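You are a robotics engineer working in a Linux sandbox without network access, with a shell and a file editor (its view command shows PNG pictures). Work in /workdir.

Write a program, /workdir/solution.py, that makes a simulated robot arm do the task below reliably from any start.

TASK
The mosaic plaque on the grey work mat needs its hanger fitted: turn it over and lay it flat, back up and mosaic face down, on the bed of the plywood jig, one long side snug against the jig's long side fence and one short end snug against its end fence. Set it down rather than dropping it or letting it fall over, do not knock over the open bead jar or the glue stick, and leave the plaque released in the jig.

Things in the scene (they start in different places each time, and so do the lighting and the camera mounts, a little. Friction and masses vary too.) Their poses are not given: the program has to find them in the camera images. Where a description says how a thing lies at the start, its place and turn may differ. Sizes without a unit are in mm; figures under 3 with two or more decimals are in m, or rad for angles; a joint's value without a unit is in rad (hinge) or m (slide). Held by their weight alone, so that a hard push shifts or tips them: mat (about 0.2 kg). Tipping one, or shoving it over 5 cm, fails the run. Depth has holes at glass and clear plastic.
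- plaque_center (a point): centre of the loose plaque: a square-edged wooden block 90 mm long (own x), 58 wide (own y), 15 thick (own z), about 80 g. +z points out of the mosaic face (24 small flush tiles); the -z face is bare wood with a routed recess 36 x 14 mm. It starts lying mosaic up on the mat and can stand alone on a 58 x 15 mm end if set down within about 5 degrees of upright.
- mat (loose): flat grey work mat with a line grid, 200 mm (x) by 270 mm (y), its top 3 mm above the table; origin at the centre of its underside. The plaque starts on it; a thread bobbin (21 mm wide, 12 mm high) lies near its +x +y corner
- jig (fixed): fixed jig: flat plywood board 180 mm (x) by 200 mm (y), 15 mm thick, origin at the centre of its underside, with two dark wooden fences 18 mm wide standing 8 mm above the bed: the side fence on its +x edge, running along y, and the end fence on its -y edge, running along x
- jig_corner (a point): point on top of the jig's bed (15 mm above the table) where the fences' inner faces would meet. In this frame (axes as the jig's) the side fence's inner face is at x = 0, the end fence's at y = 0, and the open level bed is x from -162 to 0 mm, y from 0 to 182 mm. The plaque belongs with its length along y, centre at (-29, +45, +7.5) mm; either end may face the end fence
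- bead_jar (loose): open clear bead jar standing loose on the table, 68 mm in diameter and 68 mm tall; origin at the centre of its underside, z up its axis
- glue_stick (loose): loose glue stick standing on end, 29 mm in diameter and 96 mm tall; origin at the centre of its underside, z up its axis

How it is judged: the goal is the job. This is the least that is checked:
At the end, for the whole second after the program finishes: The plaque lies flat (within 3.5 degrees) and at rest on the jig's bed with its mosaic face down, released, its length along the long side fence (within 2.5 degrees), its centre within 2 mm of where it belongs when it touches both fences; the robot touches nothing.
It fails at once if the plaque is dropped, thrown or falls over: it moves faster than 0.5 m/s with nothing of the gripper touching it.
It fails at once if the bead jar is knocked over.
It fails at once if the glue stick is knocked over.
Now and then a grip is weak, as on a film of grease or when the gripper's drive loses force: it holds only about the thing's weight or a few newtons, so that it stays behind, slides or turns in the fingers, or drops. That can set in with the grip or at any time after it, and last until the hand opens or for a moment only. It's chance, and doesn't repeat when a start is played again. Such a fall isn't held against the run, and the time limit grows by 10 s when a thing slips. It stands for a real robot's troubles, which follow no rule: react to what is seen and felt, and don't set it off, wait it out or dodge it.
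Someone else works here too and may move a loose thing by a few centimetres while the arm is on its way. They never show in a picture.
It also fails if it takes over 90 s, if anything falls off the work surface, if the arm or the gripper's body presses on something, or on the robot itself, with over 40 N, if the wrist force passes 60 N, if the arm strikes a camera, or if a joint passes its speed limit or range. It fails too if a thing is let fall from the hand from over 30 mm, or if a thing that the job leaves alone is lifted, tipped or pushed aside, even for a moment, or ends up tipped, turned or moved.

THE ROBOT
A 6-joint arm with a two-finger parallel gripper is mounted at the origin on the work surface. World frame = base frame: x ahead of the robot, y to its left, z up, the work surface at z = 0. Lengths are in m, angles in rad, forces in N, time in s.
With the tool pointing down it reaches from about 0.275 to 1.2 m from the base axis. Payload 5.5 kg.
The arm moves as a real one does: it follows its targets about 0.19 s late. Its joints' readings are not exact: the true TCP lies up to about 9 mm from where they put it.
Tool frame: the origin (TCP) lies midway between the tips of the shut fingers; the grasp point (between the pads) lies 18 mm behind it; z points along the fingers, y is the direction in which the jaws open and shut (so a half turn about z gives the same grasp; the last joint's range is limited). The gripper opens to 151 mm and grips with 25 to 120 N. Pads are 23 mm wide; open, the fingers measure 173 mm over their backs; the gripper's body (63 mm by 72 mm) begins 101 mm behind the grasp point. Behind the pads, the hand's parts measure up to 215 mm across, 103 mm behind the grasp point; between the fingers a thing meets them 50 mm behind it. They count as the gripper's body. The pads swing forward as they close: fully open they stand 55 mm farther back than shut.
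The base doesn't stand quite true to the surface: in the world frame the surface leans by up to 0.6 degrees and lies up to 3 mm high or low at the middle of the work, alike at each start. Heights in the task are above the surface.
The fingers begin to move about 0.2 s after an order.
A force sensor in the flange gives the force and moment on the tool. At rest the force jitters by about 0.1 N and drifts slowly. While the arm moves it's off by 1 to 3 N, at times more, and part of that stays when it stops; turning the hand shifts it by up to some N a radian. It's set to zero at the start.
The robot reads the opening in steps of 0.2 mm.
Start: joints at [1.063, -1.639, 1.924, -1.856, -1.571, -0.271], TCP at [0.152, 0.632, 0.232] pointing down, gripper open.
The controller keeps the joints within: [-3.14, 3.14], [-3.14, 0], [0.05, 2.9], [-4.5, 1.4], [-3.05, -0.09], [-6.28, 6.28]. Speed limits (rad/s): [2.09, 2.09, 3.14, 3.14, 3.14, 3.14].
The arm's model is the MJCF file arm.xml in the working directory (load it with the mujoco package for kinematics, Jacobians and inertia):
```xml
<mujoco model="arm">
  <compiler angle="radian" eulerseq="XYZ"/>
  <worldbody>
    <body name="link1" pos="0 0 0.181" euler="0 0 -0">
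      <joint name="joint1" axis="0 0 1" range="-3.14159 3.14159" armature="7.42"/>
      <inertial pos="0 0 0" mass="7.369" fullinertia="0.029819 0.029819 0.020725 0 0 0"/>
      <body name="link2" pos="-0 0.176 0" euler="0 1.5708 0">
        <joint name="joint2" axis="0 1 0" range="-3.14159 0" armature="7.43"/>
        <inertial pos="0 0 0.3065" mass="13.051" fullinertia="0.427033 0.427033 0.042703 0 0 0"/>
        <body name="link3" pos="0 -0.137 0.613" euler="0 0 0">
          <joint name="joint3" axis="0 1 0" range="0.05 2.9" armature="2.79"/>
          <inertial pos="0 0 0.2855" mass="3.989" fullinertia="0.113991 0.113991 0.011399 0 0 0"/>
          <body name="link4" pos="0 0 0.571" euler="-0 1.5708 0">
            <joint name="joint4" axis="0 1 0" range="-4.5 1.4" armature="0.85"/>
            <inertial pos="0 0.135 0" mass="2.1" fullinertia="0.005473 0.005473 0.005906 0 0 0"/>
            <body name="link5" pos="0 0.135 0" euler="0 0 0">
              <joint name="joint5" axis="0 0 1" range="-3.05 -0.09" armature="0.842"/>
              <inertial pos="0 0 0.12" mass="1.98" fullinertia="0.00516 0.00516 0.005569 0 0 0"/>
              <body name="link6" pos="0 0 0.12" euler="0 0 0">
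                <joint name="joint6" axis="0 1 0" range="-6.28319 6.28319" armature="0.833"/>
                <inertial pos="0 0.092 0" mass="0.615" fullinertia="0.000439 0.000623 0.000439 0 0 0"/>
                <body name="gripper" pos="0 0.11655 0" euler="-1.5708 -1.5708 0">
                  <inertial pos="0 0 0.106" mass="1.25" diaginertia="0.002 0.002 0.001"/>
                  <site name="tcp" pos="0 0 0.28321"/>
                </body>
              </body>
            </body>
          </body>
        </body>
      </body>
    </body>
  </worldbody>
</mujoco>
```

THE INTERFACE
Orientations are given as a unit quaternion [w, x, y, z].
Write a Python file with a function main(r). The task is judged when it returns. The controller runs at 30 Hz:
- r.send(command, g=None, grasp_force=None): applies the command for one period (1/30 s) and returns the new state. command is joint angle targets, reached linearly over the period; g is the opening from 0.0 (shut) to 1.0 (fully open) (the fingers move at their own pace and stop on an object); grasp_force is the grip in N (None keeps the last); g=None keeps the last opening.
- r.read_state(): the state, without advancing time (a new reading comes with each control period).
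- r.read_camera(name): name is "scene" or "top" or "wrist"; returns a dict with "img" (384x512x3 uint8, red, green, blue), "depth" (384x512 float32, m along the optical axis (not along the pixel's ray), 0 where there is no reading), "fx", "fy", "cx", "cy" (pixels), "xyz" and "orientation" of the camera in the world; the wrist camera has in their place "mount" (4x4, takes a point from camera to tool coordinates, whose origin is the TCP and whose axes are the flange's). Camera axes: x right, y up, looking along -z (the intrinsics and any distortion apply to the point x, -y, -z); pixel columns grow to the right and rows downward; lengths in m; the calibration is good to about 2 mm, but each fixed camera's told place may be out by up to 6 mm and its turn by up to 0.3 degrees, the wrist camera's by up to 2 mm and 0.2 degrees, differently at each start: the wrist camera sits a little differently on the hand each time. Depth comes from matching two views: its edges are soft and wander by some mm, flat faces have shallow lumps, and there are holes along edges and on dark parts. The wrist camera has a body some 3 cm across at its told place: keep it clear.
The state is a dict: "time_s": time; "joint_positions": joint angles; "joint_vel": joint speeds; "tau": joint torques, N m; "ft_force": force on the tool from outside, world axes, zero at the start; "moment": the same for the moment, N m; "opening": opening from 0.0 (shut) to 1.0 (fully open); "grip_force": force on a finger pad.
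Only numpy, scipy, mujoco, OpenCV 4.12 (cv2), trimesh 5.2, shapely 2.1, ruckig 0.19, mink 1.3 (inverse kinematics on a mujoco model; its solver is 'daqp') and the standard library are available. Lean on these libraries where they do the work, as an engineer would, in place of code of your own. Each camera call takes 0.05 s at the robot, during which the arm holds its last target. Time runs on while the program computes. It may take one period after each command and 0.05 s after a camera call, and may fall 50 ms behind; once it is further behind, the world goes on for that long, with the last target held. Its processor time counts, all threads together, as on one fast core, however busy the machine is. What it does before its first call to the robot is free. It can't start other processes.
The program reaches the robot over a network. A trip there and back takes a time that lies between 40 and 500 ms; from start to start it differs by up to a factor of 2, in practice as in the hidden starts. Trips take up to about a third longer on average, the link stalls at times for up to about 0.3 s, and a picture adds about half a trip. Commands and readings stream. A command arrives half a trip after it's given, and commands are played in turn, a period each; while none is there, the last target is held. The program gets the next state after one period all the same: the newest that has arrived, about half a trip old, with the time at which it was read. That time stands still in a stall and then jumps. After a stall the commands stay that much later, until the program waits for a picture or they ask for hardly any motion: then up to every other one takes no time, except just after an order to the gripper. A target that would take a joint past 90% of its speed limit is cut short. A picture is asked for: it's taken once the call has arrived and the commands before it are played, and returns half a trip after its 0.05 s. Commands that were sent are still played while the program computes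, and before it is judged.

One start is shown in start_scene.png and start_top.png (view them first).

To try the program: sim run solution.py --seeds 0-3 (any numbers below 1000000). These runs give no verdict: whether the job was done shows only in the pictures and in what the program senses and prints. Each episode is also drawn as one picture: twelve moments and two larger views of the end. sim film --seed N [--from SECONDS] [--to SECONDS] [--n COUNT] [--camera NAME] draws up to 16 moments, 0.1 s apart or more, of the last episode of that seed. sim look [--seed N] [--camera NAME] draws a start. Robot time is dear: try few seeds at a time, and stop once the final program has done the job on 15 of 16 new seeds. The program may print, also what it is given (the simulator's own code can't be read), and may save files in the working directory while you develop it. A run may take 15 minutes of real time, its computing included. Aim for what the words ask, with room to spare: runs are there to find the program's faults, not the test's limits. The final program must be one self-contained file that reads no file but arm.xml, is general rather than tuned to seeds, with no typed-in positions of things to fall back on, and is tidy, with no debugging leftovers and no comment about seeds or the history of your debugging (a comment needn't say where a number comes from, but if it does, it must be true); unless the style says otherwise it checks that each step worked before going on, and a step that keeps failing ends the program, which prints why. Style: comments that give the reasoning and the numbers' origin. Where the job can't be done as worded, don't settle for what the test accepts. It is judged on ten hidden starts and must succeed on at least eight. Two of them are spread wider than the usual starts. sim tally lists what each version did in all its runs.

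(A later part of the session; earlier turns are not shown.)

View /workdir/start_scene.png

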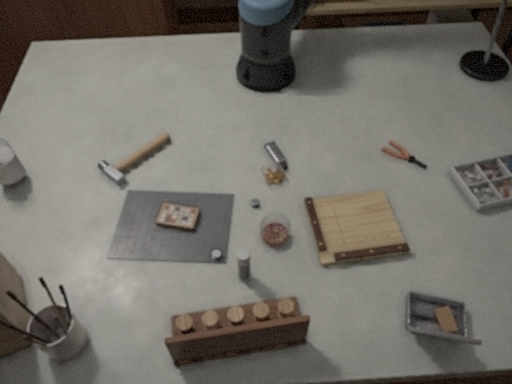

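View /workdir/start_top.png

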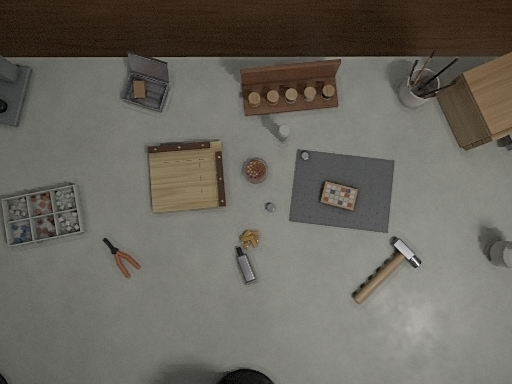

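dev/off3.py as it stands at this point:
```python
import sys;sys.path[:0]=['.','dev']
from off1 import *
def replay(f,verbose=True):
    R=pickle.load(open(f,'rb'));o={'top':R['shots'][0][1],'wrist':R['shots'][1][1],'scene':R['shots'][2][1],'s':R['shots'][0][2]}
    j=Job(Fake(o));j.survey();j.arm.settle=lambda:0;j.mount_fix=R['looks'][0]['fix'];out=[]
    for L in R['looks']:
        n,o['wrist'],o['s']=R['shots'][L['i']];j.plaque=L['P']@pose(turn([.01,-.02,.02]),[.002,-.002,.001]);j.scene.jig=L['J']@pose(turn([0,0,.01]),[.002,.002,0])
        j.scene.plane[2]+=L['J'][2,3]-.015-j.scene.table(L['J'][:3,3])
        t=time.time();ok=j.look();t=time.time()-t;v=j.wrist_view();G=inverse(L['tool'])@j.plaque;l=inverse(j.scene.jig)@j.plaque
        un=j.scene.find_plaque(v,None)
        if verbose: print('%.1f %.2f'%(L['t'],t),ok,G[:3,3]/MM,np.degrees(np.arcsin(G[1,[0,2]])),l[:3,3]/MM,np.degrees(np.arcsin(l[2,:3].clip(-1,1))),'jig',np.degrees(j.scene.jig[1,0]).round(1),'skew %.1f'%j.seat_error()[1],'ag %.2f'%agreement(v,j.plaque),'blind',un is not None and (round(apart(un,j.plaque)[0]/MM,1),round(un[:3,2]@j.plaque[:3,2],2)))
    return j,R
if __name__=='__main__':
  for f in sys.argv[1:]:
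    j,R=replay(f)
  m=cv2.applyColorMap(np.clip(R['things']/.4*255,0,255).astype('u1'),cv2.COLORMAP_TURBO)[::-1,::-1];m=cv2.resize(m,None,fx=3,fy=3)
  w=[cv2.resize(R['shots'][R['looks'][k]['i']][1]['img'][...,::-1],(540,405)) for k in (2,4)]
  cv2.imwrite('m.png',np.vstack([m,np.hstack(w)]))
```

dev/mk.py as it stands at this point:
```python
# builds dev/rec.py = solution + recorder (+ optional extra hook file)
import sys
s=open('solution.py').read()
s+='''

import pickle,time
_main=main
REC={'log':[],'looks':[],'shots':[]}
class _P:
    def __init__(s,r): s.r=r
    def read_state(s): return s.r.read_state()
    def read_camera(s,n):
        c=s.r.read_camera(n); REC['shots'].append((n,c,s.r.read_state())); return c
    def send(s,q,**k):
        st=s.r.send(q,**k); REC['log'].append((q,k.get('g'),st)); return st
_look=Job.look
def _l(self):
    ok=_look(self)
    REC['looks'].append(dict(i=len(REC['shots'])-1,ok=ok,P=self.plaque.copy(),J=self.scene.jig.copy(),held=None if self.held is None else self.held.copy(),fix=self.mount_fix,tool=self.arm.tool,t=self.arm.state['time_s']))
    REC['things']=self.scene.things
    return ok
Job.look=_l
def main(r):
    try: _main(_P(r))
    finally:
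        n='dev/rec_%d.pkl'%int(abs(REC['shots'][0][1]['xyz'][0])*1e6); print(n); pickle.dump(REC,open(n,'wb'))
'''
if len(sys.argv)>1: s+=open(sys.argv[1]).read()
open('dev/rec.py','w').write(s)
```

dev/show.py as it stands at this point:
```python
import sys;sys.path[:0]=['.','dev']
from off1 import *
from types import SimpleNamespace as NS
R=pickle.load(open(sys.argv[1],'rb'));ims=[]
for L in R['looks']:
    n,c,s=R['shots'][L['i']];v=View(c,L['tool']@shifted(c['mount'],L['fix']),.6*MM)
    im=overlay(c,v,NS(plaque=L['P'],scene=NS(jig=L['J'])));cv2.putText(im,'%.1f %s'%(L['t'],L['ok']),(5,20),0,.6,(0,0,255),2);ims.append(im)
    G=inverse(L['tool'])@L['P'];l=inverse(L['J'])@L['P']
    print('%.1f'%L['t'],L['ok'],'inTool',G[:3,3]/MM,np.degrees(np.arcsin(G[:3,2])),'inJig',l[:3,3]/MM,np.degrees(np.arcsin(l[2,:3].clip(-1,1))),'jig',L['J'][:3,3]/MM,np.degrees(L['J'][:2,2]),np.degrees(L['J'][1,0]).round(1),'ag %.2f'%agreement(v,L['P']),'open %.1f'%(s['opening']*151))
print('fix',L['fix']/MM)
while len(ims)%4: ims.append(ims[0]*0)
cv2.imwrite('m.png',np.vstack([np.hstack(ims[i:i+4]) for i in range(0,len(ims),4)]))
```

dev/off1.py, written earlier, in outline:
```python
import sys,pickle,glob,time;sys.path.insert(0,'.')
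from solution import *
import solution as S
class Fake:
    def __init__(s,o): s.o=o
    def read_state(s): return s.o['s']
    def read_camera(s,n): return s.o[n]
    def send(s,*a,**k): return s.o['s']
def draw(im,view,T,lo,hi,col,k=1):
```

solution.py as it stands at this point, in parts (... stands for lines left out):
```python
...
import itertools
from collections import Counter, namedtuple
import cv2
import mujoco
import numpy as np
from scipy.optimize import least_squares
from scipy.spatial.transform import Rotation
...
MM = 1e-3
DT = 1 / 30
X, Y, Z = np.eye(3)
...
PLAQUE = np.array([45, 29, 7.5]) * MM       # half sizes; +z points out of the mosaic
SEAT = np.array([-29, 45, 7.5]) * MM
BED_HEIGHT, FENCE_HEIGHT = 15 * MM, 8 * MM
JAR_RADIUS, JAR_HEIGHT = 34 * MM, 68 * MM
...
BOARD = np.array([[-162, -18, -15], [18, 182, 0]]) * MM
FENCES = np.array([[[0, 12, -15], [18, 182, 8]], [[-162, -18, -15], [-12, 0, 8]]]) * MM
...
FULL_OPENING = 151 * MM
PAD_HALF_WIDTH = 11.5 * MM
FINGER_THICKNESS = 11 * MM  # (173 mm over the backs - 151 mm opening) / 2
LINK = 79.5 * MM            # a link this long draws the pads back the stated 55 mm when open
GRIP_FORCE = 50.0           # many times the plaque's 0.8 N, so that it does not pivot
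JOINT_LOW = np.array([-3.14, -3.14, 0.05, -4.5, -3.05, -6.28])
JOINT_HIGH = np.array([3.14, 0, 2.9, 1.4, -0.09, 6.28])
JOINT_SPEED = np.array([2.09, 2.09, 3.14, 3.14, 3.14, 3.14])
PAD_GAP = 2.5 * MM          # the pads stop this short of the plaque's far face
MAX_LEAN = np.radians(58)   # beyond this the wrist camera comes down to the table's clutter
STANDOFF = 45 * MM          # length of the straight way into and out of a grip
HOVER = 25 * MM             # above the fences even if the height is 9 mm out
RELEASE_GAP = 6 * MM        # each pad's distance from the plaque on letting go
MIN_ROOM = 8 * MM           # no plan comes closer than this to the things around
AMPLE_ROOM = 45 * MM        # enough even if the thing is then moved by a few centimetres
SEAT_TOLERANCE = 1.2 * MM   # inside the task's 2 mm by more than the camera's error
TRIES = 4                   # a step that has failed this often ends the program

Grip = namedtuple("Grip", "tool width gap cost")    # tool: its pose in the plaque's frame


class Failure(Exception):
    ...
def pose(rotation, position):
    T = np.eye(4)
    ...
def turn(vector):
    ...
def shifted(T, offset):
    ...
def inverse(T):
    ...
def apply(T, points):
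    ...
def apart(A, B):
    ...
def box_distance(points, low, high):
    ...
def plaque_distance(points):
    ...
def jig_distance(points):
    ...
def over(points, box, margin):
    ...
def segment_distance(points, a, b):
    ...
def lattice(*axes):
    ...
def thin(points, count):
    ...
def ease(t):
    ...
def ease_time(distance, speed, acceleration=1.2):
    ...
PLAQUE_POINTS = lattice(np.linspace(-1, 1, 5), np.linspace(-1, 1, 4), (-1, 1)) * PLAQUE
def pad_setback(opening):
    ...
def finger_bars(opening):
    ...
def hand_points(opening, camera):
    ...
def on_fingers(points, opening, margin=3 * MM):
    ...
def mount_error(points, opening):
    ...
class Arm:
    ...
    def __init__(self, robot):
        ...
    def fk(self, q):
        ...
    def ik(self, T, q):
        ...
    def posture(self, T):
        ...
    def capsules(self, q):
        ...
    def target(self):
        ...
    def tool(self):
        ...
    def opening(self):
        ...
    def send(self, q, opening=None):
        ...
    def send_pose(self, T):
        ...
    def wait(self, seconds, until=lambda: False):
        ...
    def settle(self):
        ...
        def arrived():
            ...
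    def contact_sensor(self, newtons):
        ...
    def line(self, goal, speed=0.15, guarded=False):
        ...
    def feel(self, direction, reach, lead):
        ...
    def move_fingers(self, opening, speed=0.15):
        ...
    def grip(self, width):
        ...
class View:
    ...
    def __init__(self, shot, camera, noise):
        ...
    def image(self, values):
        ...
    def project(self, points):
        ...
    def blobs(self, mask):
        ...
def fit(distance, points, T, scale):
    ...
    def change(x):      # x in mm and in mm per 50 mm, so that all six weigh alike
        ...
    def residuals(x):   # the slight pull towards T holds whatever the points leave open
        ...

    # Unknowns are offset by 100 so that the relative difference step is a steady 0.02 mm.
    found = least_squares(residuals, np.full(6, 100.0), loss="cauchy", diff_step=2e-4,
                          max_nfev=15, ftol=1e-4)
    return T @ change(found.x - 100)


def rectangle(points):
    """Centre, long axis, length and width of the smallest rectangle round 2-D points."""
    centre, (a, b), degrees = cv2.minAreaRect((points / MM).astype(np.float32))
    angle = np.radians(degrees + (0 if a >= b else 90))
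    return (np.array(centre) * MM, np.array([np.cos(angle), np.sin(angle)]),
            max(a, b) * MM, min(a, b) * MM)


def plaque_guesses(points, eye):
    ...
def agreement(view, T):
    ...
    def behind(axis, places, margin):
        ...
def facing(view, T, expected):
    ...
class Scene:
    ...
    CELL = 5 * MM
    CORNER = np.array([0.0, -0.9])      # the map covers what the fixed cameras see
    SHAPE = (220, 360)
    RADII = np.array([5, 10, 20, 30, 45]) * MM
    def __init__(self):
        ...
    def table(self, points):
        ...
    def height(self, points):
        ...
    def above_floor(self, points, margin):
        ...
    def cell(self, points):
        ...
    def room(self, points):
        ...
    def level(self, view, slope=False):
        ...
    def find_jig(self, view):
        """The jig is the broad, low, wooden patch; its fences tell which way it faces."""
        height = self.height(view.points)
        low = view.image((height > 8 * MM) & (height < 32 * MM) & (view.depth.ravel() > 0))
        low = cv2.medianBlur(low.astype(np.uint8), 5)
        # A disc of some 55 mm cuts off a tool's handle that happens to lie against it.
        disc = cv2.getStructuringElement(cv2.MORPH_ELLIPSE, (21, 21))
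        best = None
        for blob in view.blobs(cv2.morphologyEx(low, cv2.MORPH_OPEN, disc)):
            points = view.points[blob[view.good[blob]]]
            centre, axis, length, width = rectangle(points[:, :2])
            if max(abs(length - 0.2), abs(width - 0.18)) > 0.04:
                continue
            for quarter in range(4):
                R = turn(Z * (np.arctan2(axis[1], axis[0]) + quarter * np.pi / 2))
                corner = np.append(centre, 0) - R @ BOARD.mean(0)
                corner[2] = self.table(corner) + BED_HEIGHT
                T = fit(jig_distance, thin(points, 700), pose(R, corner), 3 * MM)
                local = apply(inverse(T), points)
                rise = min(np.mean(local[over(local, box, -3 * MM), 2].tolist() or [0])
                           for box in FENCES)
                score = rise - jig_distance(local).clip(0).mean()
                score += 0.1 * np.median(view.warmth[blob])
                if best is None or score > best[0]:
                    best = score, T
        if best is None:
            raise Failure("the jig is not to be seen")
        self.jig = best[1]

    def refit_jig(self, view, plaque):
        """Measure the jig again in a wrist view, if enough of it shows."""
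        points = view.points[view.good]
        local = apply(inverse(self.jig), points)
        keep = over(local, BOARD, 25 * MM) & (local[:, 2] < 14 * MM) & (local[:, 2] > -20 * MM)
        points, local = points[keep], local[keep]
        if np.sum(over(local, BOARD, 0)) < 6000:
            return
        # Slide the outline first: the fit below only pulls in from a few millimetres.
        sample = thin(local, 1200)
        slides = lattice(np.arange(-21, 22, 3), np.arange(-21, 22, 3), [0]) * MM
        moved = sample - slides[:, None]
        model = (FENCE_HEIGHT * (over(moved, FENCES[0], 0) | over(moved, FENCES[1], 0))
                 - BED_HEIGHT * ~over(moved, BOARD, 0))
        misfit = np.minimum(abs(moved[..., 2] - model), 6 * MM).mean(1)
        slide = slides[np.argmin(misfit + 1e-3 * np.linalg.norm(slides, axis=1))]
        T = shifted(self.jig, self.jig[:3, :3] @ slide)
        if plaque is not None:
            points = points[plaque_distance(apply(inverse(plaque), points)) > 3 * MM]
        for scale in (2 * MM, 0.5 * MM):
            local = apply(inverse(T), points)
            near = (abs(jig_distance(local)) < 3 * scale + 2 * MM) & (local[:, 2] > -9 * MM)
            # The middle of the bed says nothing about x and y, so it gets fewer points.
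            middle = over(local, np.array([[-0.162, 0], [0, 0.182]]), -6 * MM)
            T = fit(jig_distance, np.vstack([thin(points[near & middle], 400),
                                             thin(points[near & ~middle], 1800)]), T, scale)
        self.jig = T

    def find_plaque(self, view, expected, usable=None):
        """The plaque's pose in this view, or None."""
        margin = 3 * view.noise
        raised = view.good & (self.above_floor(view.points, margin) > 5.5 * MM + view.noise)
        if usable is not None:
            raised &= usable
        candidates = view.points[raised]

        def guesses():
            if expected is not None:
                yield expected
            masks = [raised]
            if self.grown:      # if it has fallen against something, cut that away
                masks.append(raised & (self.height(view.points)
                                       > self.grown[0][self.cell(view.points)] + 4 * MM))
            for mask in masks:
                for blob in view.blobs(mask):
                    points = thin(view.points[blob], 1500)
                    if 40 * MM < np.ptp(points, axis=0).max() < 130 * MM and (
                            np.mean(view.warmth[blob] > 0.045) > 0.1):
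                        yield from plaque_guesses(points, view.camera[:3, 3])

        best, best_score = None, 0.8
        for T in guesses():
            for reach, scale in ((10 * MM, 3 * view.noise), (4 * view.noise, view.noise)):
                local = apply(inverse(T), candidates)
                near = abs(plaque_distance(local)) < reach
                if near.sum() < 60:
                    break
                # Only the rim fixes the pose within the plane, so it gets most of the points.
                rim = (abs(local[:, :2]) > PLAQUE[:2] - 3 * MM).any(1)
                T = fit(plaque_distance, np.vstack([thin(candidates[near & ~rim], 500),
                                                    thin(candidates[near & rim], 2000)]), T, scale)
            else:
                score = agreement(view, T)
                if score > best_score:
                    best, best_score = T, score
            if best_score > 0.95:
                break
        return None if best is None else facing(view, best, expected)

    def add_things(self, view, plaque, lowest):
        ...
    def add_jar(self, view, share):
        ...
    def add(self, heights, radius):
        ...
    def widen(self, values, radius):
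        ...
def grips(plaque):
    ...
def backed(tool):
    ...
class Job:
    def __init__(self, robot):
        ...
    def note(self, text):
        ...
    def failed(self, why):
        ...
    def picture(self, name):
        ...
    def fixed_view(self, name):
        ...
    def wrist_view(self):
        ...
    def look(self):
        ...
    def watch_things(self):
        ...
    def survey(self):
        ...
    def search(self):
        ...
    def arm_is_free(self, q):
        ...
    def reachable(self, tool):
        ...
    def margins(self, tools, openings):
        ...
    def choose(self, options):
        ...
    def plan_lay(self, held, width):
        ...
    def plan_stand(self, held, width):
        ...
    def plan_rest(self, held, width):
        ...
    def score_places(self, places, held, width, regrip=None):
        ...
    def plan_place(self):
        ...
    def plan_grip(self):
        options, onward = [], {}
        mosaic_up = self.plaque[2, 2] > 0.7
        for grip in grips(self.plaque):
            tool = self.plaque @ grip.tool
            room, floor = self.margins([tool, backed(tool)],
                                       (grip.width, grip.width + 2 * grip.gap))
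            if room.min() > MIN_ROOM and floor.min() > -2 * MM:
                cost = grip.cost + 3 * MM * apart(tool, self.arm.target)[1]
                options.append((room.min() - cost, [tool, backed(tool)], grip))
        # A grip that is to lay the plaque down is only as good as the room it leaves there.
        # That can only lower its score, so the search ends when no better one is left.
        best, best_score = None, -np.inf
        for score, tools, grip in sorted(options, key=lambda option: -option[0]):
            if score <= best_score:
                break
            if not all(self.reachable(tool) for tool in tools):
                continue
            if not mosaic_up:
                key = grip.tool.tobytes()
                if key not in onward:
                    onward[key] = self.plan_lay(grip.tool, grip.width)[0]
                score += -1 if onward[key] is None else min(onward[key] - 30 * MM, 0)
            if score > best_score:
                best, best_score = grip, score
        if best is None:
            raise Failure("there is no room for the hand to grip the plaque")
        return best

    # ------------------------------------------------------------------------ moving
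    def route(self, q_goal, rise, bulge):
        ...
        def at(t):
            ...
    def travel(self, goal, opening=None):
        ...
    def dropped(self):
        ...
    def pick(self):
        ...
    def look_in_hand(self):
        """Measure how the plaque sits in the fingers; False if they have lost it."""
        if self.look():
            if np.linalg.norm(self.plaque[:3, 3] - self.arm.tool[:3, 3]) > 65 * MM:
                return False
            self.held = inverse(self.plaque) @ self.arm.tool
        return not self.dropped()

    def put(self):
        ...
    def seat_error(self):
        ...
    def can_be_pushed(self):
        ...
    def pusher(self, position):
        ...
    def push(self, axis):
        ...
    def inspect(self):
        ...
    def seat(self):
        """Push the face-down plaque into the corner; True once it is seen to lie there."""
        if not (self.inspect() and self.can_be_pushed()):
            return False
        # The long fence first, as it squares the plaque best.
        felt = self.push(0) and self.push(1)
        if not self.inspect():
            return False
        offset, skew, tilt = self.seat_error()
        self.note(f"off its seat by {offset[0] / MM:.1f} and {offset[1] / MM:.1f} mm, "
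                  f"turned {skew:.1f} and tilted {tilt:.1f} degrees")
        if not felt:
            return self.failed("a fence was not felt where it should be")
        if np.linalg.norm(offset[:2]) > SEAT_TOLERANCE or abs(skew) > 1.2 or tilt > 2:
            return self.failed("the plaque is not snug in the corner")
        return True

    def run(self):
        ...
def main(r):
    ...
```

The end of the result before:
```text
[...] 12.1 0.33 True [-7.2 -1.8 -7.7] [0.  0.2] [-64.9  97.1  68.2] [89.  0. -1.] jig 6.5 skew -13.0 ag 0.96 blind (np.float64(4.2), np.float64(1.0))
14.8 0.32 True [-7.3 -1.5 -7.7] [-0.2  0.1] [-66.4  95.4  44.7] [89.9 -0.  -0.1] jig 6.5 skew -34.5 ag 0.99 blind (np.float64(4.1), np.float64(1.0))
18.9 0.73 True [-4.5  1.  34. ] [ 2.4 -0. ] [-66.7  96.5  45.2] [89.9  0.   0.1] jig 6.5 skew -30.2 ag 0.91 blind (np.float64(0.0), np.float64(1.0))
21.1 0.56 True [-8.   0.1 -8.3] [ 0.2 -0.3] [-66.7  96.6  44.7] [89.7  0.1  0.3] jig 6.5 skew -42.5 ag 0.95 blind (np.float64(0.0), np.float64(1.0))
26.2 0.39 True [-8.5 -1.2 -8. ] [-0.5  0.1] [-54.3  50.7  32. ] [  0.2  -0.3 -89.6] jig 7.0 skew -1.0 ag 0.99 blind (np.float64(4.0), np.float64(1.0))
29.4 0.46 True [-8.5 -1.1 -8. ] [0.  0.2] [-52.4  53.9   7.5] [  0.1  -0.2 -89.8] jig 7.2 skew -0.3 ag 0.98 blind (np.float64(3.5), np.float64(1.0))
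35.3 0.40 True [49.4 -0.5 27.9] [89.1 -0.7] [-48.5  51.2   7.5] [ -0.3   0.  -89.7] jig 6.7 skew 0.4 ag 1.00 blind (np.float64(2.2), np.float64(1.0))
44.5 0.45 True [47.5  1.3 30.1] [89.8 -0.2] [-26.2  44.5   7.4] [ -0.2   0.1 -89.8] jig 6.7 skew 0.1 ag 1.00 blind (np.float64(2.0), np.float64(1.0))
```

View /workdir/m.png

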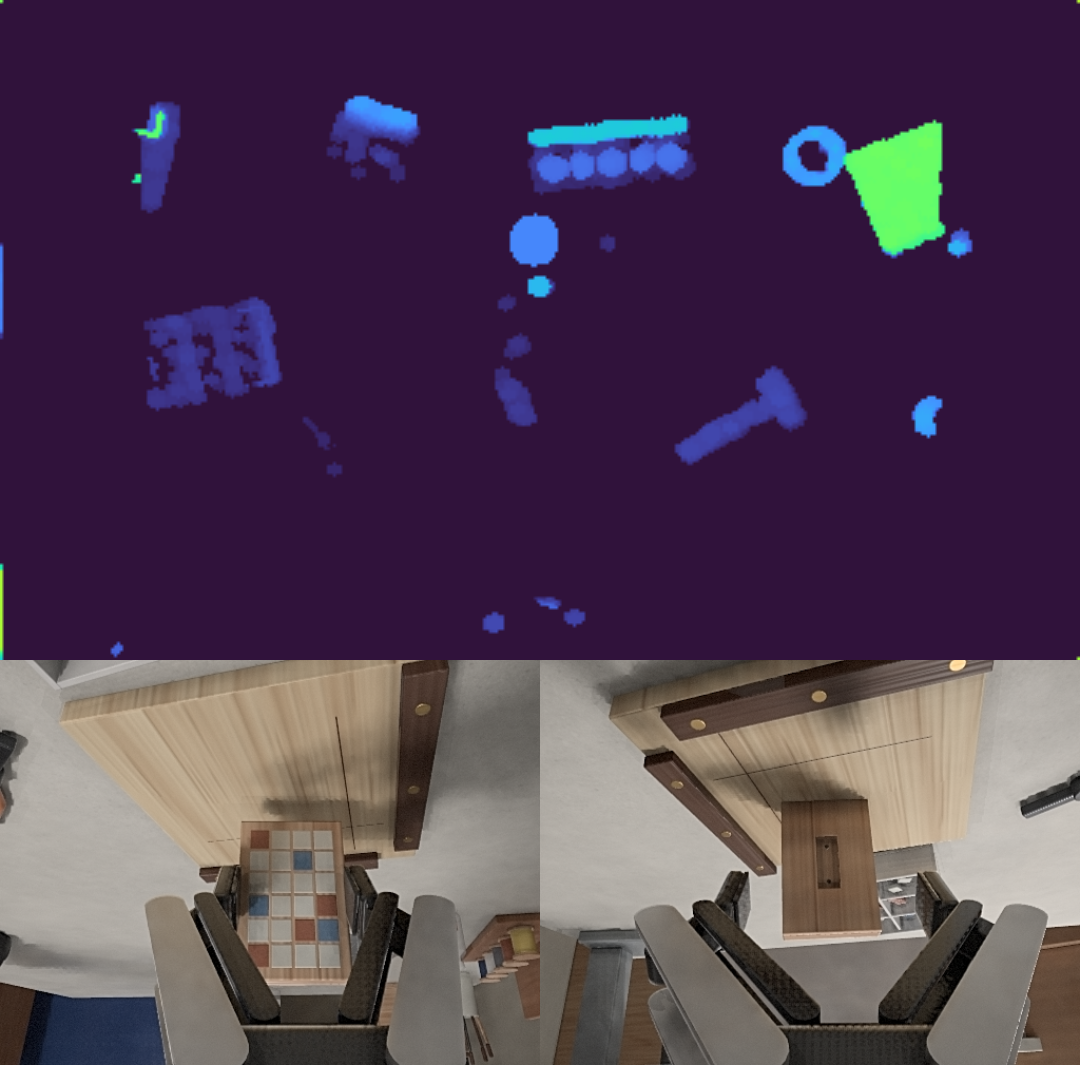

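```bash
cd /workdir; python - <<'E'
s=open('solution.py').read()
s=s.replace("""                local = apply(inverse(T), candidates)
                near = abs(plaque_distance(local)) < reach
                if near.sum() < 60:
                    break
                # Only the rim fixes the pose within the plane, so it gets most of the points.
                rim = (abs(local[:, :2]) > PLAQUE[:2] - 3 * MM).any(1)
                T = fit(plaque_distance, np.vstack([thin(candidates[near & ~rim], 500),
                                                    thin(candidates[near & rim], 2000)]), T, scale)
""","""                near = candidates[abs(plaque_distance(apply(inverse(T), candidates))) < reach]
                if len(near) < 60:
                    break
                T = fit(plaque_distance, thin(near, 1200), T, scale)
""")
s=s.replace("""        return None if best is None else facing(view, best, expected)
""","""        if best is None:
            return None
        side = np.sign((view.camera - best)[:3, 3] @ best[:3, 2])
        best = fit_outline(view, best, [np.array([-PLAQUE, PLAQUE])], side * PLAQUE[2])
        return facing(view, best, expected)
""")
s=s.replace("""thin(points[near & ~middle], 1800)]), T, scale)
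        self.jig = T
""","""thin(points[near & ~middle], 1000)]), T, scale)
        self.jig = fit_outline(view, T, FENCES, FENCE_HEIGHT)
""")
s=s.replace("""def rectangle(points):""",'''def fit_outline(view, T, boxes, level):
    """Slide T in its x-y plane to match the outline of the boxes' faces at z = level.

    A fit to surfaces leaves some 2 mm of play there, as the points near edges are unusable.
    """
    def distance(points):   # the outermost pixels lie half a pixel inside the true edge
        return np.min([box_distance(points[:, :2], *box[:, :2]) for box in boxes], axis=0) + inset

    def spread(mask, size):
        return cv2.dilate(view.image(mask).astype(np.uint8), np.ones((size, size))).ravel() > 0

    inset = 0.5 * np.linalg.norm((view.camera - T)[:3, 3]) / view.focal[0]
    local = apply(inverse(T), view.points)
    behind = (level - local[:, 2]) * np.sign(level)
    hole = view.depth.ravel() == 0
    face = ~hole & (abs(behind) < 4 * view.noise)
    beyond = hole | (behind >= 4 * view.noise)
    hidden = ~face & ~beyond
    beyond = cv2.medianBlur(view.image(beyond).astype(np.uint8), 3)     # drops stray holes
    edge = np.flatnonzero(face & spread(beyond, 3) & ~spread(hidden, 7))
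    edge = edge[abs(distance(local[edge])) < 8 * view.noise]
    if len(edge) < 60:
        return T
    moved = inverse(T) @ fit(distance, view.points[edge], T, 2 * view.noise)
    return T @ pose(turn(Z * np.arctan2(moved[1, 0], moved[0, 0])), moved[:3, 3] * (1, 1, 0))


def rectangle(points):''')
open('solution.py','w').write(s)
E
OMP_NUM_THREADS=1 python dev/off3.py dev/rec_474880.pkl
```

```text
4.6 0.16 True [-11.4  -2.2  29.8] [-0.1 -1. ] [ -85.2 -446.2   -8. ] [-0.   0.4 89.6] jig 9.0 skew -8.4 ag 1.00 blind (np.float64(0.0), np.float64(1.0))
6.6 0.17 True [-7.6 -1.5 -8.7] [ 0.1 -0. ] [ -84.9 -446.    -8. ] [ 0.1  0.4 89.6] jig 9.0 skew -8.6 ag 1.00 blind (np.float64(0.0), np.float64(1.0))
12.1 0.38 True [-7.5 -0.3 -8. ] [-0.9  0. ] [-63.1  96.6  68.7] [88.8  0.9 -0.9] jig 6.4 skew 31.4 ag 1.00 blind (np.float64(0.1), np.float64(1.0))
14.8 0.59 True [-7.6 -0.4 -8.1] [-1.1  0. ] [-64.7  95.1  45.2] [89.1  0.9  0.1] jig 6.4 skew 79.1 ag 1.00 blind (np.float64(0.5), np.float64(1.0))
18.9 0.90 True [-4.8 -0.7 33.7] [2.9 0.2] [-64.3  94.3  45.6] [89.5  0.5  0. ] jig 6.7 skew 80.1 ag 0.99 blind (np.float64(0.0), np.float64(1.0))
21.1 0.73 True [-8.4 -1.9 -8.8] [-0.8 -0.1] [-64.2  93.7  45.4] [89.2 -0.8  0. ] jig 6.4 skew 73.7 ag 1.00 blind (np.float64(0.0), np.float64(1.0))
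26.2 0.36 True [-8.9 -0.3 -8.4] [-0.8 -0. ] [-51.8  52.3  32. ] [  0.   -0.2 -89.8] jig 6.3 skew -0.7 ag 0.99 blind (np.float64(0.0), np.float64(1.0))
29.4 0.36 True [-8.6  0.  -8.3] [-0.6  0.1] [-50.2  53.    7.5] [  0.1  -0.1 -89.9] jig 6.7 skew -0.4 ag 1.00 blind (np.float64(0.0), np.float64(1.0))
35.3 0.40 True [48.1 -1.7 27.9] [89.3 -0.5] [-49.8  51.5   7.4] [  0.   -0.4 -89.6] jig 6.5 skew 0.5 ag 1.00 blind (np.float64(0.0), np.float64(1.0))
44.5 0.35 True [46.1  0.3 30. ] [89.8 -0.1] [-28.5  44.2   7.6] [ -0.1  -0.1 -89.9] jig 6.6 skew 0.3 ag 0.99 blind (np.float64(0.0), np.float64(1.0))
```

```bash
cd /workdir; python - <<'E'
s=open('solution.py').read()
s=s.replace("""            self.held = inverse(self.plaque) @ self.arm.tool
""","""            # Flat pads square the faces between them better than the camera's 1 degree.
            jaws = self.arm.tool[:3, 1]
            axis = self.plaque[:3, np.argmax(abs(jaws @ self.plaque[:3, :3]))]
            twist = np.cross(axis * np.sign(axis @ jaws), jaws)
            if np.linalg.norm(twist) < np.radians(3):
                self.plaque[:3, :3] = turn(twist) @ self.plaque[:3, :3]
            self.held = inverse(self.plaque) @ self.arm.tool
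""")
s=s.replace("""        if np.linalg.norm(offset[:2]) > SEAT_TOLERANCE or abs(skew) > 1.2 or tilt > 2:
""","""        # An offset into a fence can only be the camera's error, so only gaps count.
        gap = np.hypot(min(offset[0], 0), max(offset[1], 0))
        if gap > SEAT_TOLERANCE or abs(skew) > 1.5 or tilt > 2:
""").replace("# inside the task's 2 mm by more than the camera's error","# the task's 2 mm less the camera's error")
open('solution.py','w').write(s)
E
python dev/mk.py; sim run dev/rec.py --seeds 1-4
```

```text
seed 1: ran (40.3 s, 2.31 s of it while the program computed)
  peaks (forces smoothed over 0.04 s; joint_speed as a share of its limit): {'wrist_N': 17.29, 'joint_speed': 0.67}
  printed:
     12.8 s  set down, 0.1 degrees from true and 0.3 mm up
     25.3 s  set down, 0.2 degrees from true and -0.1 mm up
     38.7 s  off its seat by 0.2 and -0.9 mm, turned 0.6 and tilted 0.0 degrees
     38.7 s  done: the plaque lies face down against both fences
    dev/rec_457231.pkl
seed 2: ran (44.18 s, 2.01 s of it while the program computed)
  peaks (forces smoothed over 0.04 s; joint_speed as a share of its limit): {'wrist_N': 16.26, 'joint_speed': 0.72}
  printed:
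     16.4 s  set down, 1.3 degrees from true and -0.9 mm up
     29.0 s  set down, 0.0 degrees from true and 0.0 mm up
     42.7 s  off its seat by 0.1 and -0.8 mm, turned 0.1 and tilted 0.1 degrees
     42.7 s  done: the plaque lies face down against both fences
    dev/rec_468624.pkl
seed 3: ran (42.36 s, 2.42 s of it while the program computed)
  peaks (forces smoothed over 0.04 s; joint_speed as a share of its limit): {'wrist_N': 18.14, 'joint_speed': 0.73}
  printed:
     14.9 s  set down, 0.1 degrees from true and 0.1 mm up
     27.7 s  set down, 0.0 degrees from true and -0.1 mm up
     40.9 s  off its seat by 0.4 and -0.6 mm, turned 0.0 and tilted 0.1 degrees
     40.9 s  done: the plaque lies face down against both fences
    dev/rec_481647.pkl
seed 4: ran (49.06 s, 3.05 s of it while the program computed)
  peaks (forces smoothed over 0.04 s; joint_speed as a share of its limit): {'wrist_N': 18.18, 'joint_speed': 0.72}
  printed:
     15.0 s  set down, 0.1 degrees from true and 0.6 mm up
     19.8 s  the plaque is not between the fingers
     32.2 s  set down, 0.1 degrees from true and -0.0 mm up
     47.5 s  off its seat by 0.7 and -0.5 mm, turned 0.1 and tilted 0.2 degrees
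     47.5 s  done: the plaque lies face down against both fences
    dev/rec_458264.pkl
seed 1 drawn, picture: /workdir/pics/film_19_1.png
seed 2 drawn, picture: /workdir/pics/film_19_2.png
seed 3 drawn, picture: /workdir/pics/film_19_3.png
seed 4 drawn, picture: /workdir/pics/film_19_4.png
4 run
```

```bash
cd /workdir; python dev/show.py dev/rec_468624.pkl; python dev/show.py dev/rec_458264.pkl
```

View /workdir/m.png

```text
4.7 True inTool [-15.3  -3.3  30.8] [ 43.6  -0.1 -46.4] inJig [  85.2 -312.4   -8.2] [ 0.4 -0.7 89.2] jig [589.  140.2  19. ] [-0.2  0.7] -12.3 ag 0.99 open 88.0
6.7 True inTool [-7.8 -0.1 -8.7] [ 45.2   0.  -44.8] inJig [  85.  -312.1   -8.2] [ 0.2 -0.7 89.3] jig [589.  140.2  19. ] [-0.2  0.7] -12.3 ag 1.00 open 88.0
11.4 True inTool [-8.1 -0.2 -9. ] [ 44.8  -0.  -45.2] inJig [-63.8  94.4  68.1] [-89.1   0.4  -0.9] jig [587.6 141.5  19.8] [-0.8 -0.2] -12.8 ag 1.00 open 57.0
16.4 True inTool [-13.9  -0.2 -13.3] [ 43.6   0.1 -46.4] inJig [-65.3  94.4  44.3] [-88.4  -1.    1.3] jig [587.9 141.   19.7] [-0.8 -0.3] -12.8 ag 1.00 open 56.9
20.6 True inTool [-5.2 -0.5 33.6] [-43.5   0.   46.5] inJig [-63.4  93.8  45.2] [-89.5   0.4   0.4] jig [586.7 138.2  19.6] [-0.9  0.4] -12.4 ag 0.99 open 88.0
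22.6 True inTool [-8.5 -0.3 -8.5] [-44.6   0.2  45.4] inJig [-63.4  94.1  45.2] [-89.4   0.6  -0. ] jig [586.9 138.4  19.8] [-0.9  0.4] -12.5 ag 0.99 open 88.0
26.4 True inTool [-8.2  0.  -8.3] [-45.   -0.2  45. ] inJig [-52.4  49.7  31.2] [  0.4  -0.4 -89.4] jig [587.  140.6  19.9] [-0.7 -0.1] -12.5 ag 1.00 open 55.8
29.0 True inTool [-7.7  0.2 -7.9] [-45.1  -0.1  44.9] inJig [-53.3  52.    7.6] [ -0.   -0.1 -89.9] jig [587.  140.   19.9] [-0.7 -0.1] -12.5 ag 0.99 open 55.8
33.2 True inTool [47.8  0.9 29. ] [ 0.4  0.4 89.5] inJig [-52.4  52.1   7.4] [  0.1  -0.1 -89.8] jig [586.3 138.7  21.5] [-0.9  0.1] -12.8 ag 1.00 open 0.0
42.7 True inTool [47.9  1.  30.1] [-0.1  0.1 89.9] inJig [-28.9  44.2   7.5] [  0.1   0.1 -89.9] jig [586.9 138.3  21.3] [-0.9  0.1] -13.0 ag 0.99 open 0.0
fix [ 1.5  0.3 -0. ]
5.0 True inTool [-8.2  6.3 31.5] [ 47.6  -1.1 -42.4] inJig [  41.9 -426.5   -0.7] [ 0.8  1.1 88.7] jig [564.2 210.3  16.3] [ 0.1 -0.2] 1.7 ag 0.99 open 88.0
7.2 True inTool [-7.4  0.2 -8.6] [ 44.9   0.2 -45.1] inJig [  42.1 -425.8   -0.7] [ 0.7  0.9 88.9] jig [564.2 210.3  16.3] [ 0.1 -0.2] 1.7 ag 1.00 open 88.0
12.5 True inTool [-8.2 -0.7 -8.8] [ 45.1  -0.2 -44.9] inJig [-71.7  93.2  68.5] [89.5 -0.5 -0.2] jig [571.  212.3  18.5] [-0.6 -0.3] 1.8 ag 1.00 open 55.8
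15.0 True inTool [-8.4 -0.9 -9. ] [-45.1   0.1  44.9] inJig [-64.9  95.5  45.6] [89.1 -0.9 -0.1] jig [570.3 211.3  18.7] [-0.6 -0.3] 1.4 ag 1.00 open 55.8
17.0 True inTool [-7.3  0.7 35.5] [-45.    0.1  45. ] inJig [-64.1  94.6  45.3] [89.9 -0.  -0.1] jig [570.3 213.2  18.7] [-0.6 -0.3] 1.5 ag 0.99 open 88.0
19.0 True inTool [-7.7 -0.1 -8.5] [ 45.1   0.1 -44.9] inJig [-64.2  95.2  44.9] [89.4  0.6  0. ] jig [570.2 212.3  18.7] [-0.6 -0.2] 1.4 ag 0.99 open 88.0
22.2 True inTool [-5.4  0.5 34.8] [-44.6   0.1  45.4] inJig [-64.1  93.   45.3] [89.8  0.1  0.1] jig [570.5 211.7  18.8] [-1.1  0.2] 1.7 ag 0.98 open 88.0
24.4 True inTool [-8.  -1.1 -8.6] [-44.9   0.2  45.1] inJig [-62.9  97.2  45.1] [89.5 -0.5  0.1] jig [570.8 208.1  18.9] [-1.2  0.2] 1.8 ag 0.99 open 88.0
29.6 True inTool [-8.5 -0.6 -8.5] [-44.9   0.   45.1] inJig [-53.3  50.6  32.2] [ -0.1  -0.2 -89.8] jig [570.5 209.   18.4] [-1.   0.3] 1.4 ag 1.00 open 55.8
32.2 True inTool [-8.  -0.2 -8.1] [-45.   -0.2  45. ] inJig [-52.   52.5   7.6] [  0.1   0.1 -89.9] jig [570.3 209.3  18.2] [-1.   0.2] 1.5 ag 1.00 open 55.8
38.2 True inTool [47.3 -0.7 28.2] [ 0.1 -0.3 89.7] inJig [-54.1  52.2   7.4] [  0.   -0.2 -89.8] jig [572.6 210.5  19.8] [-0.9 -0.1] 1.6 ag 1.00 open -0.0
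47.5 True inTool [45.5 -0.2 30. ] [ 0.1  0.1 89.9] inJig [-28.3  44.5   7.6] [  0.1  -0.1 -89.8] jig [570.2 211.   19.6] [-0.8 -0.1] 1.2 ag 1.00 open 0.0
fix [-0.3  0.6 -0. ]
```

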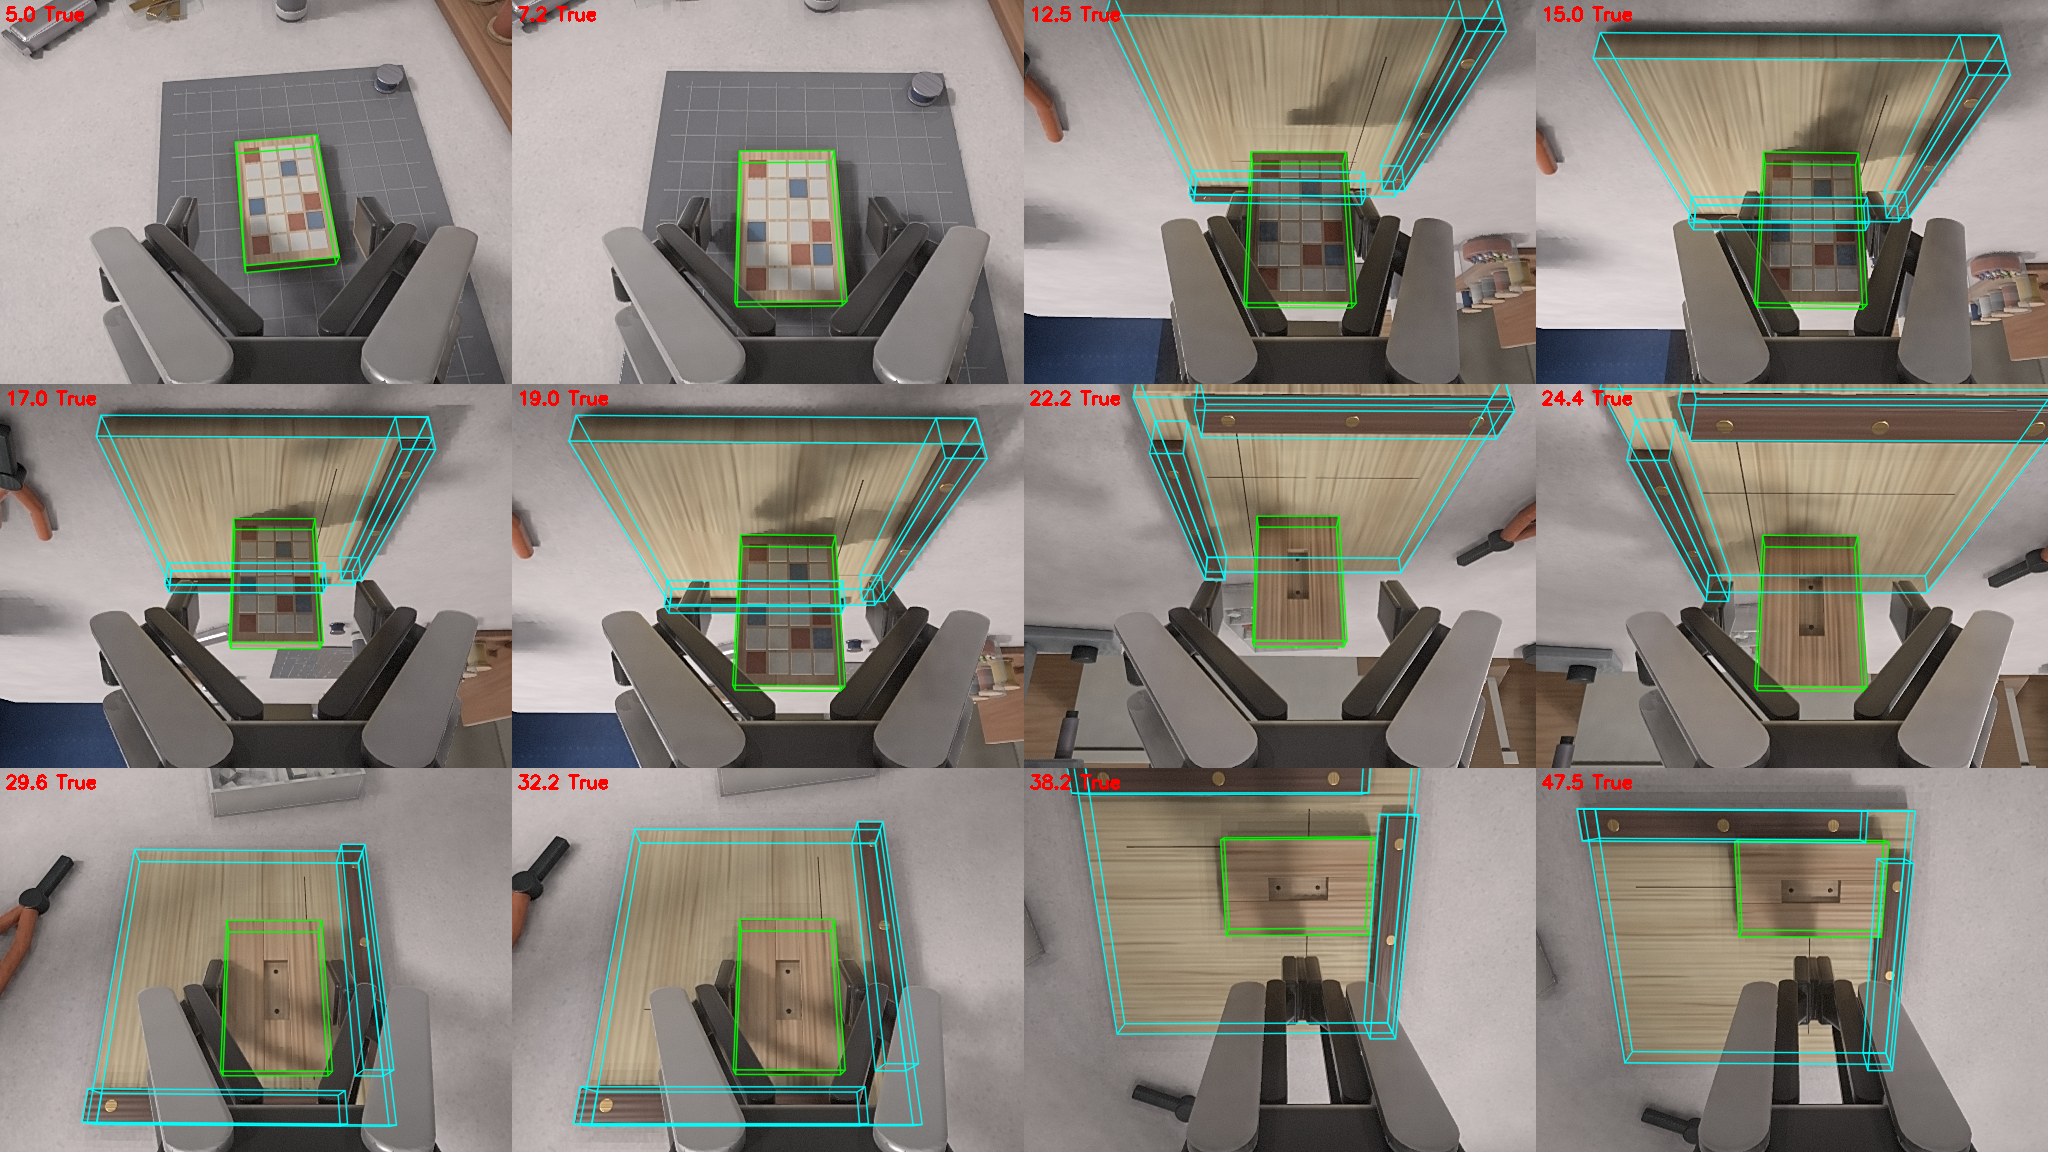

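```bash
cd /workdir; cat > dev/a5.py <<'E'
import sys;sys.path[:0]=['.','dev']
from off1 import *
R=pickle.load(open('dev/rec_468624.pkl','rb'))
print([(round(s['time_s'],1),round(s['opening']*151,1),round(s['grip_force'],1)) for q,g,s in R['log'][130:420:6]])
def feats(view,T):
    sight = view.camera[:3, 3] - T[:3, 3];c=T[:3,2]@sight/np.linalg.norm(sight)
    sp=lattice(np.linspace(-38, 38, 39), np.linspace(-23, 23, 24), [7.5*np.sign(c)])
    px,d,ins=view.project(apply(T,sp*MM));k=ins&(abs(view.depth.ravel()[px]-d)<9*MM)
    rec=(abs(sp[:,0])<15)&(abs(sp[:,1])<4.5);out=(abs(sp[:,0])>21)|(abs(sp[:,1])>10)
    z=-np.sign(c)*apply(inverse(T),view.points[px])[:,2]/MM
    return np.r_[np.percentile(view.warmth[px[k&out]],[3,25,50,75,97])*100,np.median(z[k&rec])-np.median(z[k&out])]
for f in sorted(glob.glob('dev/rec_*.pkl')):
    R=pickle.load(open(f,'rb'));print(f)
    for L in R['looks'][::2]+R['looks'][-1:]:
        n,c,s=R['shots'][L['i']];v=View(c,L['tool']@shifted(c['mount'],L['fix']),.6*MM);print('  %.1f'%L['t'],feats(v,L['P']))
for f in sorted(glob.glob('dev/snap*'))[:8]:
    o=pickle.load(open(f,'rb'));j=Job(Fake(o));j.survey();v=j.fixed_view('top');a=feats(v,j.plaque);v=j.fixed_view('scene');j.scene.level(v);P=j.scene.find_plaque(v,None);print(a,P is not None and feats(v,P))
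E
python dev/a5.py
```

```text
[(5.4, 88.0, 0.0), (5.6, 88.0, 0.0), (5.8, 88.0, 0.0), (6.0, 88.0, 0.0), (6.2, 88.0, 0.0), (6.4, 88.0, 0.0), (6.6, 88.0, 0.0), (7.0, 88.0, 0.0), (7.2, 88.0, 0.0), (7.4, 74.7, 0.0), (7.6, 60.7, 0.0), (7.8, 55.8, 51.6), (8.0, 55.8, 52.3), (8.2, 55.8, 52.7), (8.4, 55.8, 52.7), (8.6, 55.8, 52.7), (8.8, 55.8, 52.7), (9.0, 55.8, 52.7), (9.2, 55.8, 52.7), (9.4, 55.8, 52.7), (9.6, 55.8, 52.7), (9.8, 55.8, 52.8), (10.0, 55.8, 52.8), (10.2, 55.8, 52.8), (10.4, 55.8, 52.8), (10.6, 55.8, 52.8), (10.8, 56.3, 40.1), (11.0, 57.0, 24.0), (11.2, 57.0, 24.0), (11.9, 57.0, 24.0), (12.1, 57.0, 24.0), (12.3, 57.0, 24.0), (12.5, 57.0, 24.0), (12.7, 57.0, 24.0), (12.9, 57.0, 24.0), (13.1, 57.0, 24.0), (13.3, 57.0, 24.0), (13.5, 57.0, 24.0), (13.7, 57.0, 24.0), (13.9, 57.0, 23.8), (14.1, 57.0, 23.6), (14.3, 57.0, 23.5), (14.5, 57.0, 23.4), (14.7, 57.0, 23.3), (14.9, 57.0, 23.2), (15.1, 57.0, 23.1), (15.3, 57.0, 23.0), (15.5, 57.0, 23.0), (15.7, 57.0, 23.9)]
dev/rec_457231.pkl
  3.6 [-10.1   1.1   2.7   5.5  17.3   0.1]
  9.9 [-6.6  1.4  3.6  6.9 19.4  0. ]
  17.1 [11.2 12.5 14.5 16.4 17.4  3.9]
  22.6 [10.7 11.6 12.3 13.1 14.7  3.9]
  29.5 [10.5 11.3 12.  12.7 13.6  3.8]
  38.7 [10.5 11.3 12.1 12.8 13.8  3.8]
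dev/rec_458264.pkl
  5.0 [-9.3  0.6  2.3  4.7 17.4 -0.1]
  12.5 [-6.9  2.5  5.   8.  22.6  0. ]
  17.0 [-4.8  3.7  6.5  9.2 21.8  0.1]
  22.2 [10.3 12.4 13.4 14.5 17.   3.9]
  29.6 [10.3 11.  11.5 12.1 13.6  4.2]
  38.2 [ 8.5 10.4 11.3 11.9 13.5  4.1]
  47.5 [ 8.5 10.6 11.3 11.8 13.2  4. ]
dev/rec_468624.pkl
  4.7 [-10.7   0.9   3.    5.6  18.   -0.1]
  11.4 [-11.7   1.7   4.    8.1  22.5   0. ]
  20.6 [13.6 15.2 16.8 18.5 21.5  3.7]
  26.4 [11.4 12.7 13.5 14.3 16.3  3.8]
  33.2 [10.8 11.4 12.3 13.2 13.9  4. ]
  42.7 [10.9 11.4 12.4 13.3 14.   3.9]
dev/rec_474880.pkl
  4.6 [-11.7   1.    2.7   5.2  16.3  -0.1]
  12.1 [-13.3   1.1   4.    7.2  21.3  -0.3]
  18.9 [13.3 14.3 15.  16.7 19.3  3.8]
  26.2 [ 8.7  9.5  9.9 10.4 12.7  3.7]
  35.3 [ 8.8  9.3  9.9 10.7 12.1  3.8]
  44.5 [ 9.   9.4 10.1 10.9 12.6  3.7]
dev/rec_481647.pkl
  5.2 [-9.7  0.7  2.2  5.1 15.9  0. ]
  12.3 [-11.5   0.7   3.1   6.4  20.6   0.2]
  18.9 [13.  14.2 15.4 16.7 19.2  4. ]
  25.1 [ 9.6 10.6 11.4 12.3 14.2  4.2]
  31.4 [ 9.2 10.1 10.7 11.6 12.9  3.8]
  40.9 [ 9.2 10.1 10.7 11.7 13.   3.8]
[-1.   2.   3.8  6.  15.8 -2.8] [-0.2  1.9  3.2  5.1 11.2 -0.5]
[ 0.4  2.7  4.1  6.1 15.7 -1.3] [ 0.4  1.2  1.9  3.1  6.8 -1.5]
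[ 0.1  1.8  2.9  4.9 14.6  1.9] [ 0.2  1.2  1.9  3.3  7.  -0.7]
[ 0.5  2.4  3.8  5.9 16.8  0.7] [-0.1  2.   3.1  5.4 11.9  0.1]
[-1.6  1.8  3.4  5.7 14.4  0.3] [-0.3  1.7  2.9  5.2 10.2 -0.3]
[-1.5  1.1  2.4  4.8 13.   0.6] [-1.   0.7  1.8  3.5  8.6  0.1]
[ 0.9  3.4  4.7  6.8 17.1  1.1] [ 1.2  2.8  4.1  6.  12.   0.1]
[-0.5  1.9  3.2  6.  14.6 -0.1] [ 0.4  1.6  2.5  4.2  9.2 -0.5]
```

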